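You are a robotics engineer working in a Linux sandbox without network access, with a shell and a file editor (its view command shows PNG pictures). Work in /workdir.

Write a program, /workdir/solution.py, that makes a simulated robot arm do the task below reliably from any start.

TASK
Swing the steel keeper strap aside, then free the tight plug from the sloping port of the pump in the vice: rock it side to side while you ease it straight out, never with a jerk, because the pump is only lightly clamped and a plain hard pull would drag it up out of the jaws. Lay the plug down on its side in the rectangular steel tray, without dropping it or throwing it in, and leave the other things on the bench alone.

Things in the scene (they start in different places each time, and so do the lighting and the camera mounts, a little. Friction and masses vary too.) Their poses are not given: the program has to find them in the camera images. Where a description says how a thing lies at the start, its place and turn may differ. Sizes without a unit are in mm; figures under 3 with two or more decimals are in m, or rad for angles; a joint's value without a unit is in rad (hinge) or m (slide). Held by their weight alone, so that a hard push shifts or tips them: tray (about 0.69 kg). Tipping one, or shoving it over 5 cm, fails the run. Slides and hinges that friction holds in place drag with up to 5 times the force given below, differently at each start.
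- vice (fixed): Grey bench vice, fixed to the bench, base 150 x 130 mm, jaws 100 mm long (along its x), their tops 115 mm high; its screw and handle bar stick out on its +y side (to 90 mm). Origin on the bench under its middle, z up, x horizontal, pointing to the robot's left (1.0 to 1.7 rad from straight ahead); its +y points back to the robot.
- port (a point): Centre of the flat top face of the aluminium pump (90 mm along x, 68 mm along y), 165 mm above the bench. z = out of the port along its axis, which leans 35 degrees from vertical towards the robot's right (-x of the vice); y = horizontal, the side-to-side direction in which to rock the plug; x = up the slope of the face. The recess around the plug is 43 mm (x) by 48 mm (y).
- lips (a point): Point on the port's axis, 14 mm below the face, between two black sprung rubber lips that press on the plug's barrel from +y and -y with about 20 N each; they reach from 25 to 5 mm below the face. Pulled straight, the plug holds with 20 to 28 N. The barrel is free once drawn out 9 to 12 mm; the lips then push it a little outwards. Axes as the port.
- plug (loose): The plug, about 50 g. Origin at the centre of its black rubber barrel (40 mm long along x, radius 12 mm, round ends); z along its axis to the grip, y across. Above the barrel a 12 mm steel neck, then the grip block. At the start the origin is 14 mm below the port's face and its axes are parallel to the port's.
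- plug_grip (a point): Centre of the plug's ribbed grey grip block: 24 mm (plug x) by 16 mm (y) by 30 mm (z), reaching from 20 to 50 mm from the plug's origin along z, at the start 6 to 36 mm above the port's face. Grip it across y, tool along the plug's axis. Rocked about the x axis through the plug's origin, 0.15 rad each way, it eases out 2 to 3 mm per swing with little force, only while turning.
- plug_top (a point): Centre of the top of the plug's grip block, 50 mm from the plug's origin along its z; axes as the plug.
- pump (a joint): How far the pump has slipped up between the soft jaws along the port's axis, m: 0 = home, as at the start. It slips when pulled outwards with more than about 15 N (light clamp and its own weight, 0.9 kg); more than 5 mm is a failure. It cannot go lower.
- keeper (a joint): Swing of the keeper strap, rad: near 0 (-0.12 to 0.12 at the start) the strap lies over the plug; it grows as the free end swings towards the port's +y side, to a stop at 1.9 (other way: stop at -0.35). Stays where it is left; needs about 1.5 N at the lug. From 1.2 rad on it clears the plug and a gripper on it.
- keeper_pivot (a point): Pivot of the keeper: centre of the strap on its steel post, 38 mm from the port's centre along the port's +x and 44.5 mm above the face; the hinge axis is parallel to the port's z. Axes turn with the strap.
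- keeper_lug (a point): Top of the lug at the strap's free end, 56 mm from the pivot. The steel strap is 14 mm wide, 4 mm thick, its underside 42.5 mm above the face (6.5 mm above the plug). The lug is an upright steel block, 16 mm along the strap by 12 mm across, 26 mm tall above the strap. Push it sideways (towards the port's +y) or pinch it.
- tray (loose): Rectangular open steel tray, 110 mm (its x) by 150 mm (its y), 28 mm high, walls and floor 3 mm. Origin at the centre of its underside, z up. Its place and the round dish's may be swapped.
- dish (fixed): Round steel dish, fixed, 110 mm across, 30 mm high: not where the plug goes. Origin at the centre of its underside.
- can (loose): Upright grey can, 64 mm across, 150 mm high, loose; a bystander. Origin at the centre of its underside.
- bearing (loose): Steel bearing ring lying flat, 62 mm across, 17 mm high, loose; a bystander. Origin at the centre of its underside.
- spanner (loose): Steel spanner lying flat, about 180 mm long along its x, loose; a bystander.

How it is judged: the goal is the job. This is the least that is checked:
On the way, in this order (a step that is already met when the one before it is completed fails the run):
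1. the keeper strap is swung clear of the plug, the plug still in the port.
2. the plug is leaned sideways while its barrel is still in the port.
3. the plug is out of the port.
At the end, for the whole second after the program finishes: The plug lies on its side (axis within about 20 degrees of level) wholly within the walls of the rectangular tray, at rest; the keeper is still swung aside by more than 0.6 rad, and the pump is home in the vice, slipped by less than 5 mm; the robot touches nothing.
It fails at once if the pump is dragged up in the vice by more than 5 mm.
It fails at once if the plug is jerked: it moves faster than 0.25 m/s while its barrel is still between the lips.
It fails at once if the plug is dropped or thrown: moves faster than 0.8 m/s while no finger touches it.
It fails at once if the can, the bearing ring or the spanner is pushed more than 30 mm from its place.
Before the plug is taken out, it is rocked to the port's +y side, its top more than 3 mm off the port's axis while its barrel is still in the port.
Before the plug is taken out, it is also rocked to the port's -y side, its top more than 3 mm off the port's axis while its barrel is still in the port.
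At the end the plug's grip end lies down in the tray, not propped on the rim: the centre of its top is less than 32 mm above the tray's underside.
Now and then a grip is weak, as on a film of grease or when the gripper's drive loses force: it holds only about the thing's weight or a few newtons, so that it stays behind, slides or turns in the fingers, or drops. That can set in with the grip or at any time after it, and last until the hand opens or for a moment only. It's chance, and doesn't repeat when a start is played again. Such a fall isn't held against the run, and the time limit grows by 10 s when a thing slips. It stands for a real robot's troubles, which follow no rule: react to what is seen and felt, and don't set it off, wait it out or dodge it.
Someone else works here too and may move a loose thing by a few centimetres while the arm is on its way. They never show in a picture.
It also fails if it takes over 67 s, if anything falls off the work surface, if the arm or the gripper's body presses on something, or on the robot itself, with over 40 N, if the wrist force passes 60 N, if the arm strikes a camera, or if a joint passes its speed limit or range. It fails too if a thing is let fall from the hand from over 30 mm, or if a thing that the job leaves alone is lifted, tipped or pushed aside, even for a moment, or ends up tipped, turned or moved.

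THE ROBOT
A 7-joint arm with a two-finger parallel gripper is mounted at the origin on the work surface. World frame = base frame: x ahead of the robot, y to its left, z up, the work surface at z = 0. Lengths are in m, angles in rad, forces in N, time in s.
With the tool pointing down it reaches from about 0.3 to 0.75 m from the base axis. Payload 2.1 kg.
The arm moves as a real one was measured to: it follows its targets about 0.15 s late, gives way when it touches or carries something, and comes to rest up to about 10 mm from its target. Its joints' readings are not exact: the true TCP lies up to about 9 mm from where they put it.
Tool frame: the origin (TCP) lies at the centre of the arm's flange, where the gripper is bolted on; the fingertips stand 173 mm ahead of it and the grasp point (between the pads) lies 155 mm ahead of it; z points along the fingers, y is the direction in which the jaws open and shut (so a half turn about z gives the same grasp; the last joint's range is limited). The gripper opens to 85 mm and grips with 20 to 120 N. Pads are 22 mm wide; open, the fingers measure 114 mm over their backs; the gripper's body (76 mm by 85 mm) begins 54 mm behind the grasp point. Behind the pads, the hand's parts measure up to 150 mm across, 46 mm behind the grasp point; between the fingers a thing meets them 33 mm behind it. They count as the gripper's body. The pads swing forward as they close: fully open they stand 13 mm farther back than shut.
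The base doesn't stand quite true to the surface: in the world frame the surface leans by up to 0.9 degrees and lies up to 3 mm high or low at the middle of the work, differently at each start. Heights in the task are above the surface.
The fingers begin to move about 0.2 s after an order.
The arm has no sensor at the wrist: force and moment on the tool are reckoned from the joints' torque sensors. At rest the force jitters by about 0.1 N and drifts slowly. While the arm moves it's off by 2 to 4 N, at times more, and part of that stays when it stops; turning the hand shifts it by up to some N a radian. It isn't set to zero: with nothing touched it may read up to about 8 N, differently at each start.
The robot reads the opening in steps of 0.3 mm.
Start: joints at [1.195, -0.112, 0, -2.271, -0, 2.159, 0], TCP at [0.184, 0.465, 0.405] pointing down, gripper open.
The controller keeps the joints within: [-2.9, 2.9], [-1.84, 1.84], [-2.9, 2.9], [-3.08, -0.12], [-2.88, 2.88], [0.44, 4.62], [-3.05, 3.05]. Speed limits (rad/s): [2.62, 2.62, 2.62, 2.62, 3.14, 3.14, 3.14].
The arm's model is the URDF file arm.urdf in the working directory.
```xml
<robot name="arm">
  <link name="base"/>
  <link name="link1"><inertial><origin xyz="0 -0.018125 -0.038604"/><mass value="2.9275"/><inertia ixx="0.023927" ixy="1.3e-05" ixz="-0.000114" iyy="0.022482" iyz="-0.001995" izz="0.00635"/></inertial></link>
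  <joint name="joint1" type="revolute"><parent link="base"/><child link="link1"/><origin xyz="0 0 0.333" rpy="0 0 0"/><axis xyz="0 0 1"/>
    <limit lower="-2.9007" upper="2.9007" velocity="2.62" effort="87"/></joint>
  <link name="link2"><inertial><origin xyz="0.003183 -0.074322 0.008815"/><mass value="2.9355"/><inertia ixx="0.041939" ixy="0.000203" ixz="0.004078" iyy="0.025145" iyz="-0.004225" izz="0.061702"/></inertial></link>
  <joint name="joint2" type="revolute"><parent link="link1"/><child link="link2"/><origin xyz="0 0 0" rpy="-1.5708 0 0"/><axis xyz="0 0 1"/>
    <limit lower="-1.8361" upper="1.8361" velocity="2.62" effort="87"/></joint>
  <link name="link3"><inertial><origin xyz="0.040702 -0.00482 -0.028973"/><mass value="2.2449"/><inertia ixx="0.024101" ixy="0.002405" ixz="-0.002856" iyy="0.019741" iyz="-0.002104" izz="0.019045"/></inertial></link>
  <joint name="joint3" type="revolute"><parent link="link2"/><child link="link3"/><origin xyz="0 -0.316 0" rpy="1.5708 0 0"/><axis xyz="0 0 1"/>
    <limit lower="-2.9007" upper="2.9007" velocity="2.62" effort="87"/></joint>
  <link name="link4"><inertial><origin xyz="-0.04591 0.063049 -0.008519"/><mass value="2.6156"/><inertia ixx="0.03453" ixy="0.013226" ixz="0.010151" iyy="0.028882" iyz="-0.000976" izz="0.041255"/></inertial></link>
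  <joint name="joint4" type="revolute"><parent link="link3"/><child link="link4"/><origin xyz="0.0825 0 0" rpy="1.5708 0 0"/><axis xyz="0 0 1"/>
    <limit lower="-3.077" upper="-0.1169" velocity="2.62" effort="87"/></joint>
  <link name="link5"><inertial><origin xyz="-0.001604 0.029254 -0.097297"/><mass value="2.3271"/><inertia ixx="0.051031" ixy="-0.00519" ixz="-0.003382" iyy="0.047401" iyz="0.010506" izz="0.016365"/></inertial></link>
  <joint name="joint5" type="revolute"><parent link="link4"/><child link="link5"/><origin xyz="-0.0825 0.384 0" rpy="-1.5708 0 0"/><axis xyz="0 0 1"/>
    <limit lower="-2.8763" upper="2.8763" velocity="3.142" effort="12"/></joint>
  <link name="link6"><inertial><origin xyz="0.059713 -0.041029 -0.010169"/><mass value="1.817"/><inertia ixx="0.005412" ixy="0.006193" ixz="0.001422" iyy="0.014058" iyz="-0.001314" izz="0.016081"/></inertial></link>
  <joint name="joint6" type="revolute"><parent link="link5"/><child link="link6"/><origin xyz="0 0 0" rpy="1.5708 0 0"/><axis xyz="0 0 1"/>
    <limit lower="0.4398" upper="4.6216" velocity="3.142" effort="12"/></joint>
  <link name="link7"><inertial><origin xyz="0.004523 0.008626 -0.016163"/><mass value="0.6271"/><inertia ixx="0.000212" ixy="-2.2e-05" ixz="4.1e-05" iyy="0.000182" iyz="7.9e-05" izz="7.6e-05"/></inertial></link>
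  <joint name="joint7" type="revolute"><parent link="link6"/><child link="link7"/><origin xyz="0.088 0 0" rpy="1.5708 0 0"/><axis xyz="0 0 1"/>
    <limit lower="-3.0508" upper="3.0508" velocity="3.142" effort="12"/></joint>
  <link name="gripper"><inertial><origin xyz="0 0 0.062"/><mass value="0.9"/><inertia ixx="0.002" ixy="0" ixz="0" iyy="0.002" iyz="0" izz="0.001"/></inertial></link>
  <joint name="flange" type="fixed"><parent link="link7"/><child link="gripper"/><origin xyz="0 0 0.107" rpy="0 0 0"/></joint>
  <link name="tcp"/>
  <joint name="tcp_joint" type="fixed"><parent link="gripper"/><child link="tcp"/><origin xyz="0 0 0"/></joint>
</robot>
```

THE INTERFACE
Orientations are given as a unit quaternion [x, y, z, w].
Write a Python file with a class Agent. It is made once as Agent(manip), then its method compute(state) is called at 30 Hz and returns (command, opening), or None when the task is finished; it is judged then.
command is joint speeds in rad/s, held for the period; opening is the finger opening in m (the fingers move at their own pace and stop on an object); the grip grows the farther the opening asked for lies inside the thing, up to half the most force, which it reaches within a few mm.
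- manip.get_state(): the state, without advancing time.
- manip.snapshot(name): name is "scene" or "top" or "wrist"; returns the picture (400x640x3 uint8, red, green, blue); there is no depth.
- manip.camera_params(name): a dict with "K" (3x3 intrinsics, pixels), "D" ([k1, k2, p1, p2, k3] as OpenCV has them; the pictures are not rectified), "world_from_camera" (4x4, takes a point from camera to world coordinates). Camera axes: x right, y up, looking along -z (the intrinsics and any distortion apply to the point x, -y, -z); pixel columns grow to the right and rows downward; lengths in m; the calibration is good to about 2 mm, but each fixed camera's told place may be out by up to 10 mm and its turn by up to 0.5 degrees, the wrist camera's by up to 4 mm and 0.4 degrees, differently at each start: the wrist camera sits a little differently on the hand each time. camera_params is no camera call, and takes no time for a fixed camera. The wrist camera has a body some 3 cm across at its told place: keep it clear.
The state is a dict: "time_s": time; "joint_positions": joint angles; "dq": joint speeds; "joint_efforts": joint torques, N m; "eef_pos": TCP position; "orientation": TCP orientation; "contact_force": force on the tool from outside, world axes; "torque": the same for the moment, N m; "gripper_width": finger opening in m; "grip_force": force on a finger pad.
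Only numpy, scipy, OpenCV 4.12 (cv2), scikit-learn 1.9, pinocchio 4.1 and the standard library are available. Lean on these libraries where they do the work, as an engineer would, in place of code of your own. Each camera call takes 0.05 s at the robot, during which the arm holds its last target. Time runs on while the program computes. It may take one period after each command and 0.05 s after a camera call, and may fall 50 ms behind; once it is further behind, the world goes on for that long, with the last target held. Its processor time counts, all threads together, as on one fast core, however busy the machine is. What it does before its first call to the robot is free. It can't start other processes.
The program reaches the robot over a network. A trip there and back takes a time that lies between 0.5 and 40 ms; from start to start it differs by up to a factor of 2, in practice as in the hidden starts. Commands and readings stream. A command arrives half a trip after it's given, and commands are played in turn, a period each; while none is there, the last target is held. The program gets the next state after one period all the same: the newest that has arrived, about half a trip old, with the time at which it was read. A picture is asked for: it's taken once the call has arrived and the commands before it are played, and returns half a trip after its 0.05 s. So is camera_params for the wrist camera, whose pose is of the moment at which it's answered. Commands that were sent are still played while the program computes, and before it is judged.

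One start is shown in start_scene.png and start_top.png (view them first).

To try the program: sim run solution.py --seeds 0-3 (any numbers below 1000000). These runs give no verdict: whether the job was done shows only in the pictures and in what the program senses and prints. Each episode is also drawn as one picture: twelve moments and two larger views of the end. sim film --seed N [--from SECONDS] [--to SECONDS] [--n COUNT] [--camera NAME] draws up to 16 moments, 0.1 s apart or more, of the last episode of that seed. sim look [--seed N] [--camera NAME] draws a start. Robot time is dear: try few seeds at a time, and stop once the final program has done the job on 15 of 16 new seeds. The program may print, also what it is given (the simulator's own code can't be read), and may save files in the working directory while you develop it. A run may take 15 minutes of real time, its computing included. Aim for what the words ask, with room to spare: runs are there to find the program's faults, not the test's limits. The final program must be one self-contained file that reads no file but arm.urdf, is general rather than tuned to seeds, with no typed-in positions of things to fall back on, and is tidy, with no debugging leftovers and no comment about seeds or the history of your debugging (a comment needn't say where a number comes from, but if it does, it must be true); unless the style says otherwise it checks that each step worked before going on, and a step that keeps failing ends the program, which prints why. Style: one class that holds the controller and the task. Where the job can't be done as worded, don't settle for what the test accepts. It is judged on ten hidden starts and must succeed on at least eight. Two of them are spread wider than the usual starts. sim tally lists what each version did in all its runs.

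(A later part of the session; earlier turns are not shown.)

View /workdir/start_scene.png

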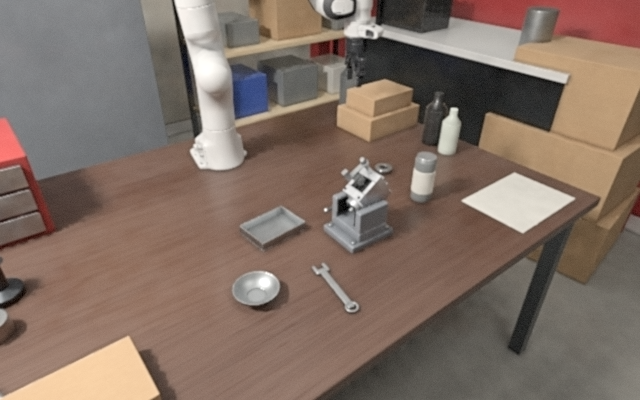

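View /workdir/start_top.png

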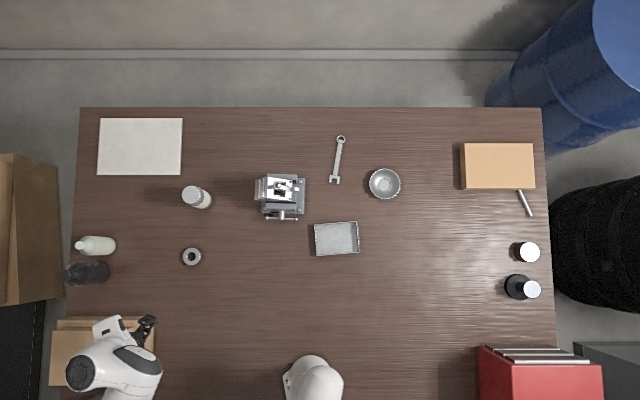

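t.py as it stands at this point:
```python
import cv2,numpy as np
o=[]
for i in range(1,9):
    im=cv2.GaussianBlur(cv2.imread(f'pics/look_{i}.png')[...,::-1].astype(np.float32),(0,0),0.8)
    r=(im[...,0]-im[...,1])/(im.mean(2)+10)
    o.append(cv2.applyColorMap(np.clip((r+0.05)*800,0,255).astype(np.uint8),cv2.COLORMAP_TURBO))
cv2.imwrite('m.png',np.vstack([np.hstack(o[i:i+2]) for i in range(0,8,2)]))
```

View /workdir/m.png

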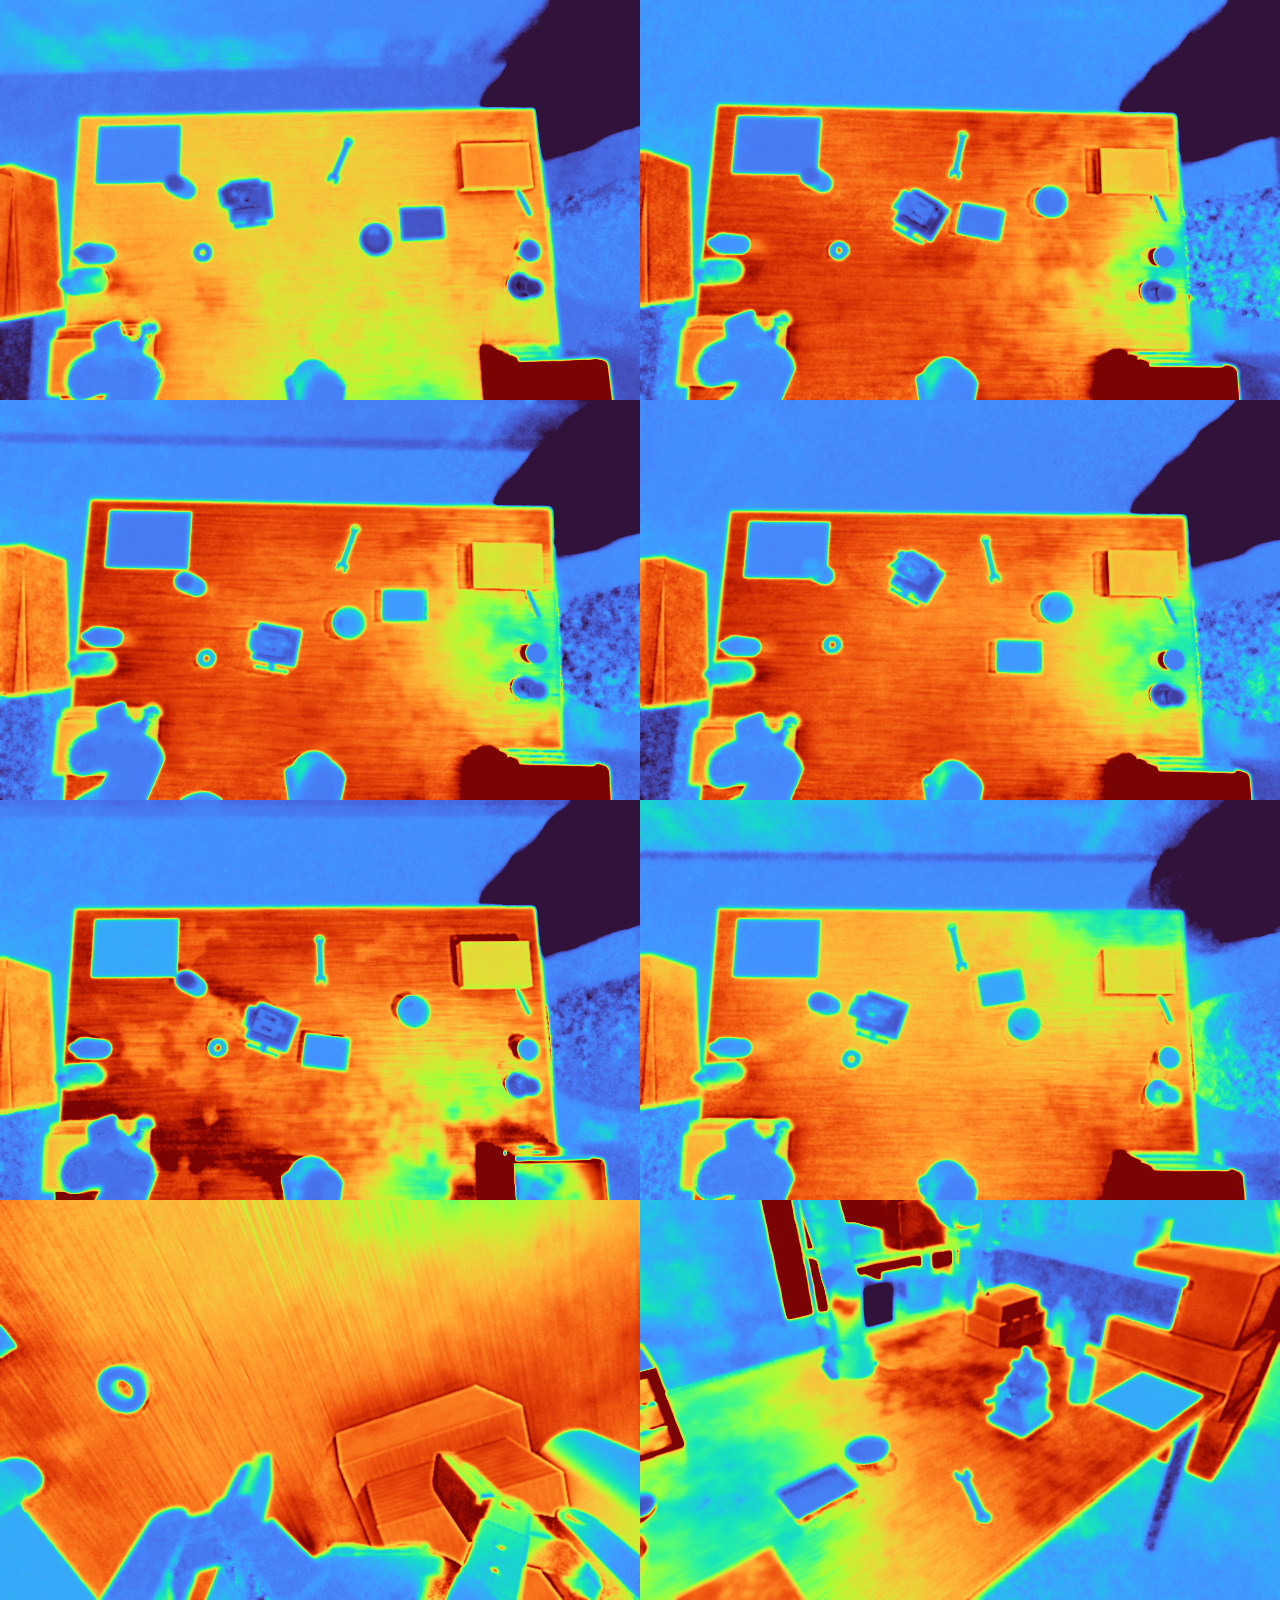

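```bash
cd /workdir; cat > p1.py <<'E'
import numpy as np, pickle, cv2, pinocchio as pin
from itertools import product
from scipy.spatial.transform import Rotation as Rot
from scipy.optimize import minimize
DT=1/30
def pose(p=(0,0,0),r=(0,0,0)):
    T=np.eye(4);T[:3,:3]=Rot.from_rotvec(r).as_matrix();T[:3,3]=p;return T
def ap(T,P): return np.asarray(P)@T[:3,:3].T+T[:3,3]
def box(x,y,z): return np.array(list(product(x,y,z)))*1e-3
PORT=pose((0,0,.165),(0,-np.radians(35),0))
VICE=[box((-75,75),(-65,65),(0,18)),box((-50,50),(-55,55),(0,115)),ap(PORT,box((-45,45),(-34,34),(-70,0))),ap(PORT,box((-26,45),(-7,7),(0,50))),box((-55,55),(80,90),(60,70))]
def proj(c,P):
    p=ap(np.linalg.inv(c['world_from_camera']),P)*[1,-1,-1]
    return cv2.projectPoints(p,np.zeros(3),np.zeros(3),c['K'],c['D'])[0][:,0]
def grey(im):
    im=cv2.GaussianBlur(im.astype(np.float32),(0,0),0.8)
    return np.clip((0.12-(im[...,0]-im[...,1])/(im.mean(2)+10))/0.08,0,1)
def score(g,c,T,parts):
    uv=[proj(c,ap(T,p)) for p in parts]
    m=np.zeros(g.shape,np.uint8)
    for u in uv: cv2.fillConvexPoly(m,cv2.convexHull((u*16).astype(np.int32)),1,8,4)
    r=cv2.dilate(m,np.ones((9,9),np.uint8))-m
    return cv2.mean(g,m)[0]-cv2.mean(g,r)[0]
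def findvice(d):
    V=[(grey(d[n][0]),d[n][1]) for n in('top','scene')]
    f=lambda x:-sum(score(g,c,pose((x[0],x[1],0),(0,0,x[2])),VICE) for g,c in V)
    x=min(product(np.arange(.4,.75,.04),np.arange(-.1,.3,.04),[1.35]),key=f)
    x=np.array(x)
    r=minimize(f,x,method='Nelder-Mead',options=dict(initial_simplex=np.vstack([x,x+np.diag([.02,.02,.2])]),xatol=1e-3,fatol=1e-3))
    return r.x,r.fun
class Agent:
    def __init__(s,m):
        s.m=m;s.model=pin.buildModelFromUrdf('arm.urdf');s.data=s.model.createData();s.fid=s.model.getFrameId('tcp');s.g=None;s.open=.085;s.log=[];s.views=[]
    def fk(s,q):
        pin.framesForwardKinematics(s.model,s.data,q);return s.data.oMf[s.fid].homogeneous.copy()
    def ik(s,T,q,n=60):
        q=q.copy()
        for i in range(n):
            C=s.fk(q);e=np.r_[T[:3,3]-C[:3,3],pin.log3(T[:3,:3]@C[:3,:3].T)]
            if np.abs(e).max()<1e-6:break
            J=pin.computeFrameJacobian(s.model,s.data,q,s.fid,pin.LOCAL_WORLD_ALIGNED)
            d=J.T@np.linalg.solve(J@J.T+1e-4*np.eye(6),e);q+=d*min(1,.2/np.abs(d).max())
        return q
    def compute(s,st):
        s.st=st
        if s.g is None: s.q=np.array(st['joint_positions']);s.qc=s.q.copy();s.g=s.task()
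        try: next(s.g)
        except StopIteration: return None
        v=(s.q-s.qc)/DT;s.qc=s.q.copy();s.log.append((st,s.q.copy(),s.open))
        return v,s.open
    def mj(s,T,dur):
        a=s.q.copy();b=s.ik(T,a);n=int(dur*30);print(np.round(b,2))
        for i in range(1,n+1):
            u=i/n;s.q=a+(b-a)*u**3*(10-15*u+6*u*u);yield
    def wait(s,t):
        for i in range(int(t*30)): yield
    def snap(s,n='wrist'):
        s.views.append((s.m.snapshot(n),s.m.camera_params(n),s.m.get_state()))
    def task(s):
        d={n:(s.m.snapshot(n),s.m.camera_params(n)) for n in ('scene','top','wrist')}
        x,f=findvice(d);print(x,f)
        P=pose((x[0],x[1],0),(0,0,x[2]))@PORT
        tool=lambda p,r=(0,0,0):P@pose(r=r)@pose(p,(0,np.pi,0))@pose((0,0,-.155))
        yield
        s.snap()
        for k,(p,r,o,t) in enumerate([((0,0,.17),(0,.6,0),.085,3),((0,0,.13),(0,0,0),.085,2),((-.04,0,.11),(0,0,0),.085,1),((-.02,0,.13),(.5,0,0),.085,1.5),((-.02,0,.13),(-.5,0,0),.085,2.5),((-.02,0,.13),(0,-.45,0),.085,2),((-.04,0,.11),(0,0,0),.04,1.5),((-.04,0,.11),(0,0,0),0,.5),((-.07,0,.065),(0,0,0),0,1)]):
            s.open=o
            yield from s.mj(tool(p,r),t)
            yield from s.wait(.8)
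            s.snap()
        d.update(views=s.views,log=s.log,x=x)
        tag=int(x[0]*1e4);print(tag)
        pickle.dump(d,open(f'd/p1_{tag}.pkl','wb'))
E
python - <<'E'
from p1 import *
import time
for f in ('32300','93814'):
    t=time.time();print(findvice(pickle.load(open(f'd/p0_{f}.pkl','rb'))),time.time()-t)
E
sim run p1.py --seeds 0-2
```

```text
(array([0.57354998, 0.06523626, 1.02003565]), np.float64(-1.3999029940556253)) 0.20601367950439453
(array([0.60652365, 0.22501756, 1.68710669]), np.float64(-1.6214010667290546)) 0.15793132781982422
seed 0: ran (24.65 s, 0.18 s of it while the program computed)
  peaks (forces smoothed over 0.04 s; joint_speed as a share of its limit): {'wrist_N': 0.98, 'joint_speed': 0.7}
  printed:
    [0.57354998 0.06523626 1.02003565] -1.3999029940556253
    [ 1.15  0.09 -1.07 -1.86  0.09  1.91 -4.12]
    [ 1.12 -0.5  -1.24 -2.41  0.13  2.49 -4.4 ]
    [ 1.16 -0.51 -1.35 -2.46  0.14  2.56 -4.48]
    [ 1.93 -0.74 -2.01 -1.69  0.06  1.78 -4.45]
    [ 0.57 -0.45 -0.53 -2.95  0.22  3.31 -4.24]
    [ 1.15 -1.05 -1.62 -2.55  0.03  2.67 -4.72]
    [ 1.19 -0.58 -1.38 -2.46  0.01  2.56 -4.39]
    [ 1.19 -0.58 -1.38 -2.46  0.01  2.56 -4.39]
    [ 1.36 -0.57 -1.58 -2.5   0.03  2.69 -4.46]
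    5735
seed 1: ran (24.59 s, 0.15 s of it while the program computed)
  peaks (forces smoothed over 0.04 s; joint_speed as a share of its limit): {'wrist_N': 3.51, 'joint_speed': 0.71}
  printed:
    [0.60652365 0.22501756 1.68710669] -1.6214010667290546
    [ 0.68  0.29 -0.39 -1.55  0.13  1.82  1.73]
    [ 0.36  0.32 -0.38 -1.76  0.76  1.86  1.15]
    [ 0.34  0.37 -0.38 -1.78  0.79  1.89  1.07]
    [-0.13  1.1   0.43 -0.58  0.19  1.12  1.53]
    [-0.45 -0.11  0.57 -2.42  1.27  2.54  0.73]
    [-0.55  0.58  0.45 -1.71  0.8   1.81  0.95]
    [-0.35  0.36  0.4  -1.81  0.53  2.02  1.22]
    [-0.35  0.36  0.4  -1.81  0.53  2.02  1.22]
    [-0.34  0.44  0.4  -1.85  0.53  2.12  1.17]
    6065
seed 2: ran (24.55 s, 0.16 s of it while the program computed)
  peaks (forces smoothed over 0.04 s; joint_speed as a share of its limit): {'wrist_N': 1.0, 'joint_speed': 0.7}
  printed:
    [0.56333718 0.09063506 1.05787735] -1.584188348255049
    [ 1.16  0.05 -1.02 -1.89  0.05  1.92 -4.08]
    [ 1.12 -0.51 -1.21 -2.43  0.13  2.5  -4.39]
    [ 1.16 -0.52 -1.31 -2.49  0.13  2.56 -4.47]
    [ 1.94 -0.72 -1.99 -1.73  0.07  1.79 -4.46]
    [ 0.57 -0.46 -0.49 -2.97  0.21  3.31 -4.22]
    [ 1.17 -1.05 -1.61 -2.58  0.02  2.68 -4.71]
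    [ 1.19 -0.59 -1.35 -2.49  0.    2.57 -4.38]
    [ 1.19 -0.59 -1.35 -2.49  0.    2.57 -4.38]
    [ 1.36 -0.58 -1.55 -2.52  0.02  2.7  -4.45]
    5633
seed 0 drawn, picture: /workdir/pics/film_5_0.png
seed 1 drawn, picture: /workdir/pics/film_5_1.png
seed 2 drawn, picture: /workdir/pics/film_5_2.png
3 run
```

```bash
cd /workdir; cat > t.py <<'E'
from p1 import *
d=pickle.load(open('d/p1_6065.pkl','rb'))
o=[v[0] for v in d['views']]
cv2.imwrite('m.png',np.vstack([np.hstack(o[i:i+3]) for i in range(1,10,3)])[...,::-1])
E
python t.py
```

View /workdir/m.png

View /workdir/pics/film_5_1.png

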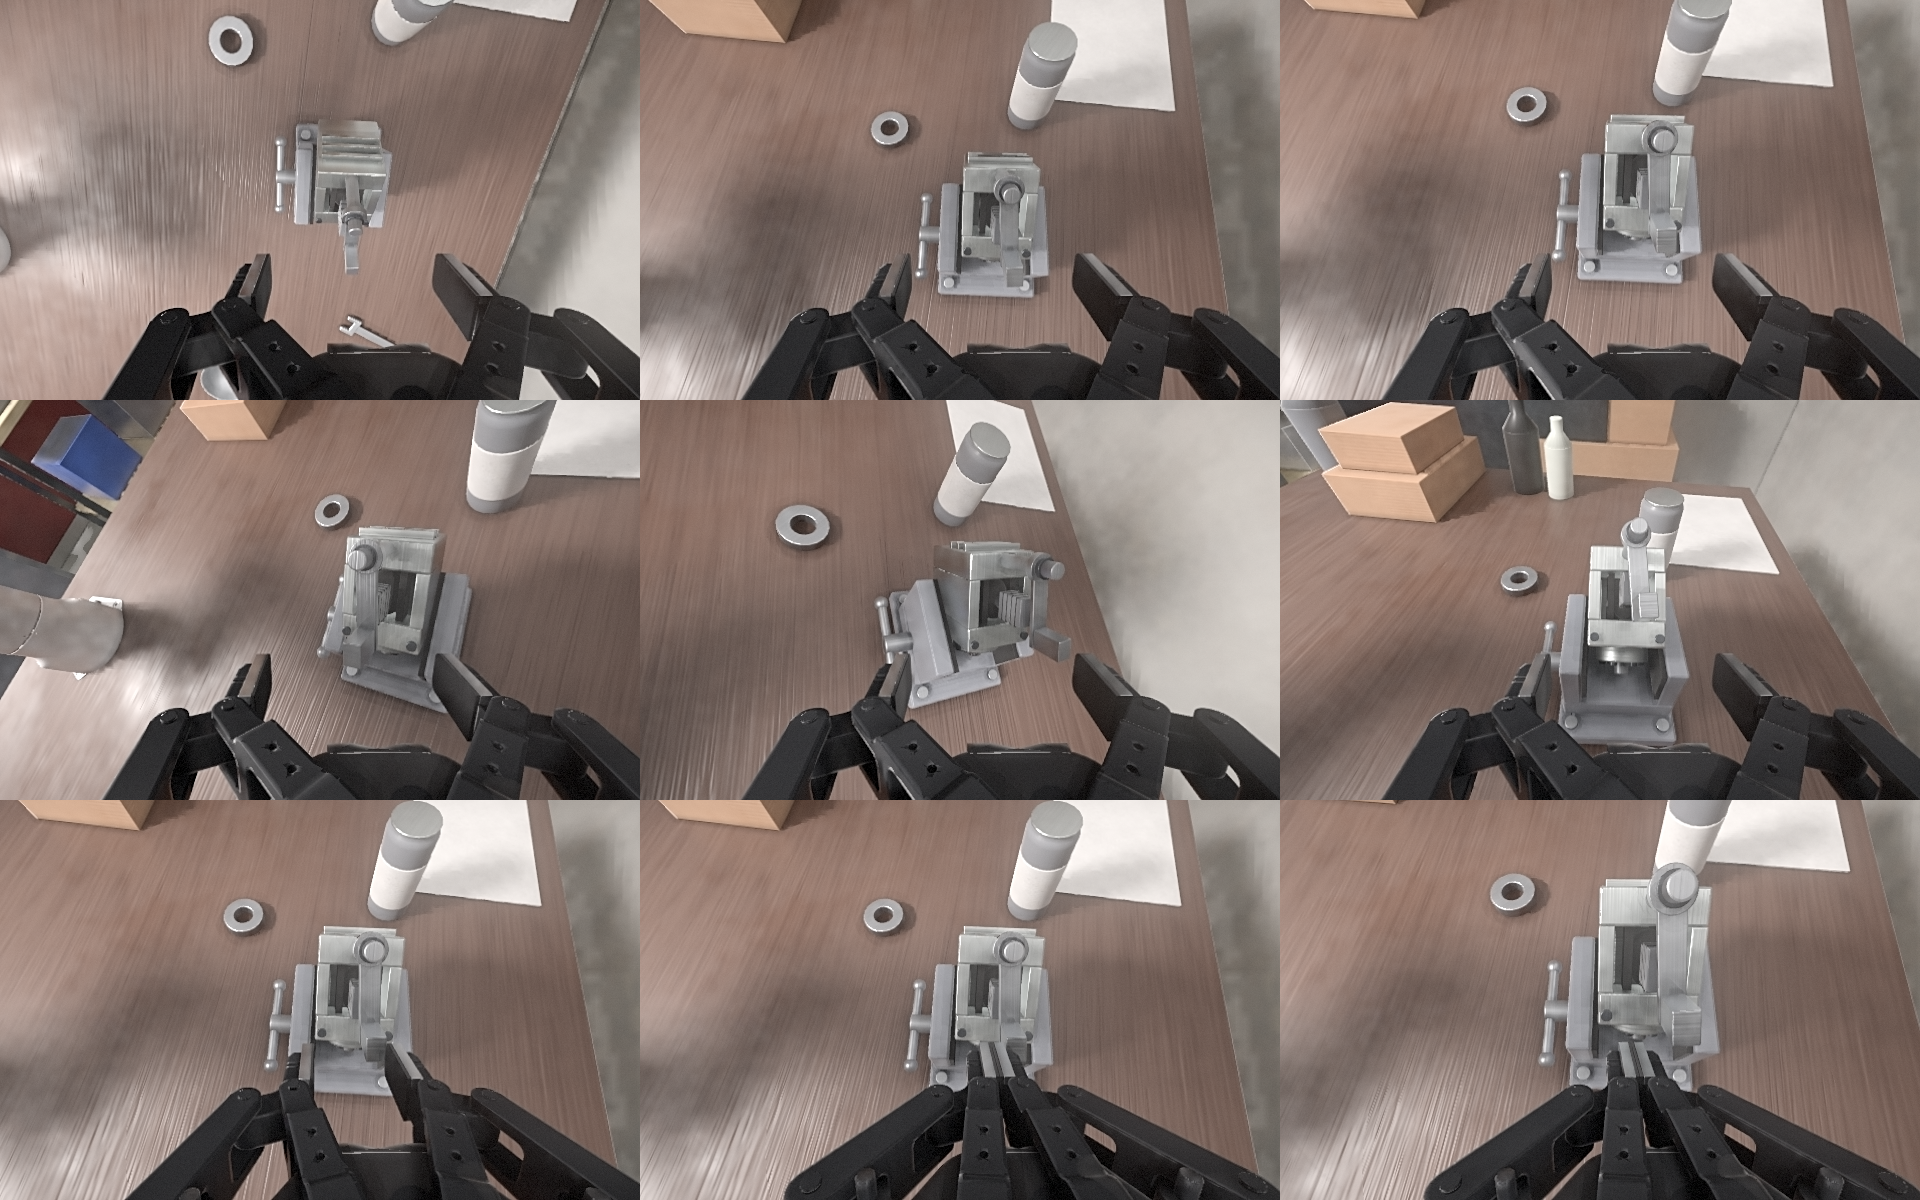

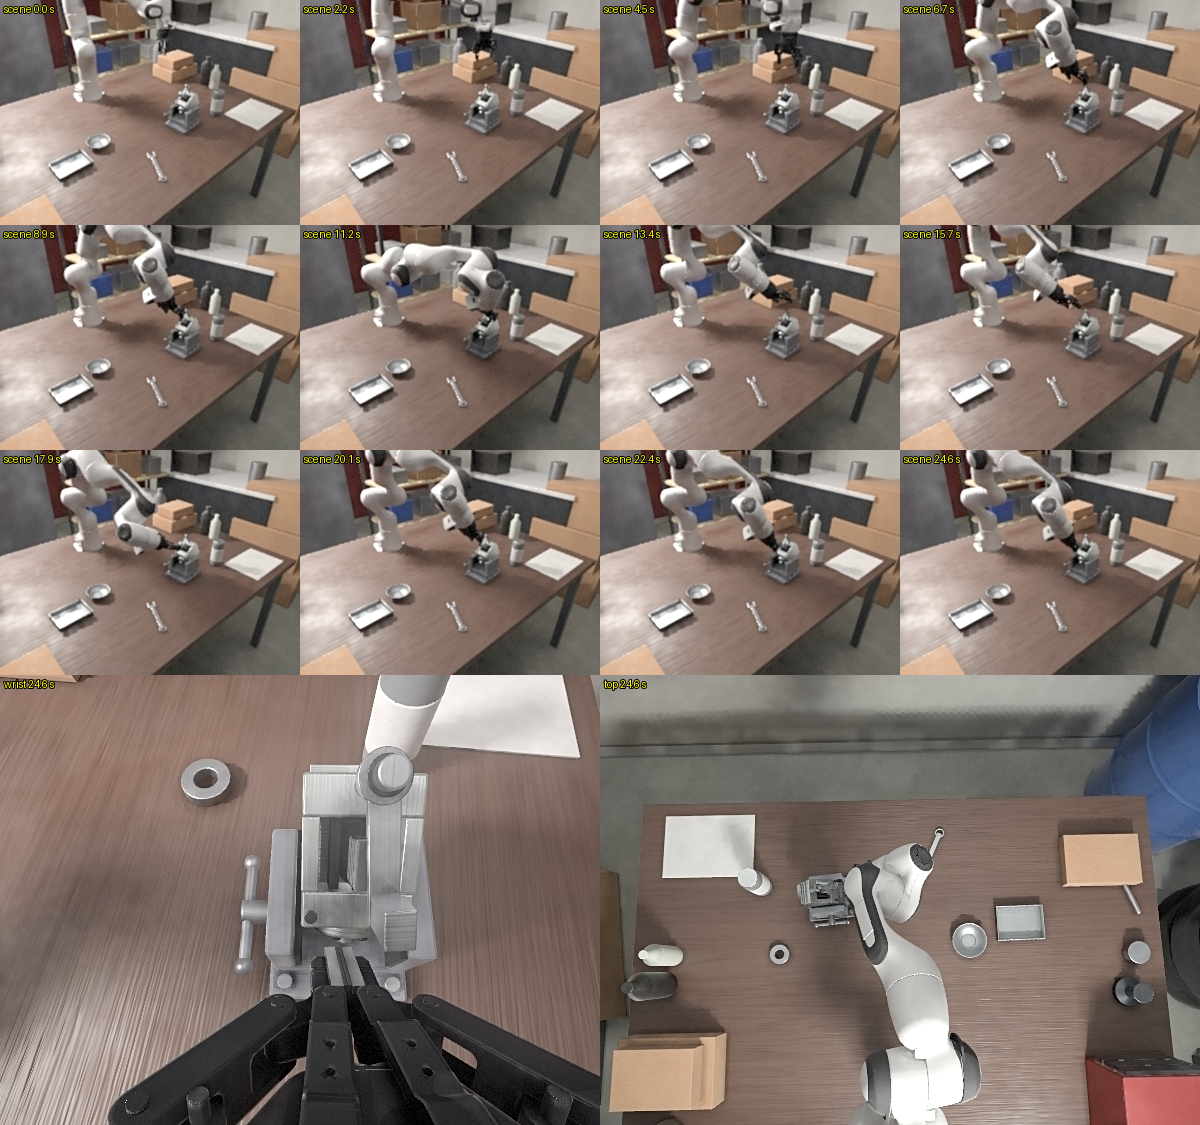

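```bash
cd /workdir; cat > t.py <<'E'
from p1 import *
d=pickle.load(open('d/p1_6065.pkl','rb'))
def z(k,x0,y0):
    a=cv2.resize(d['views'][k][0][y0:y0+250,x0:x0+200],None,fx=5,fy=5,interpolation=cv2.INTER_CUBIC)
    return a
cv2.imwrite('m.png',np.hstack([z(4,300,100),z(5,230,100)])[...,::-1])
cv2.imwrite('m2.png',np.hstack([z(6,240,100),z(9,250,50)])[...,::-1])
cv2.imwrite('m3.png',np.hstack([z(1,240,100),z(2,250,100)])[...,::-1])
E
python t.py
```

View /workdir/m.png

View /workdir/m2.png

View /workdir/m3.png

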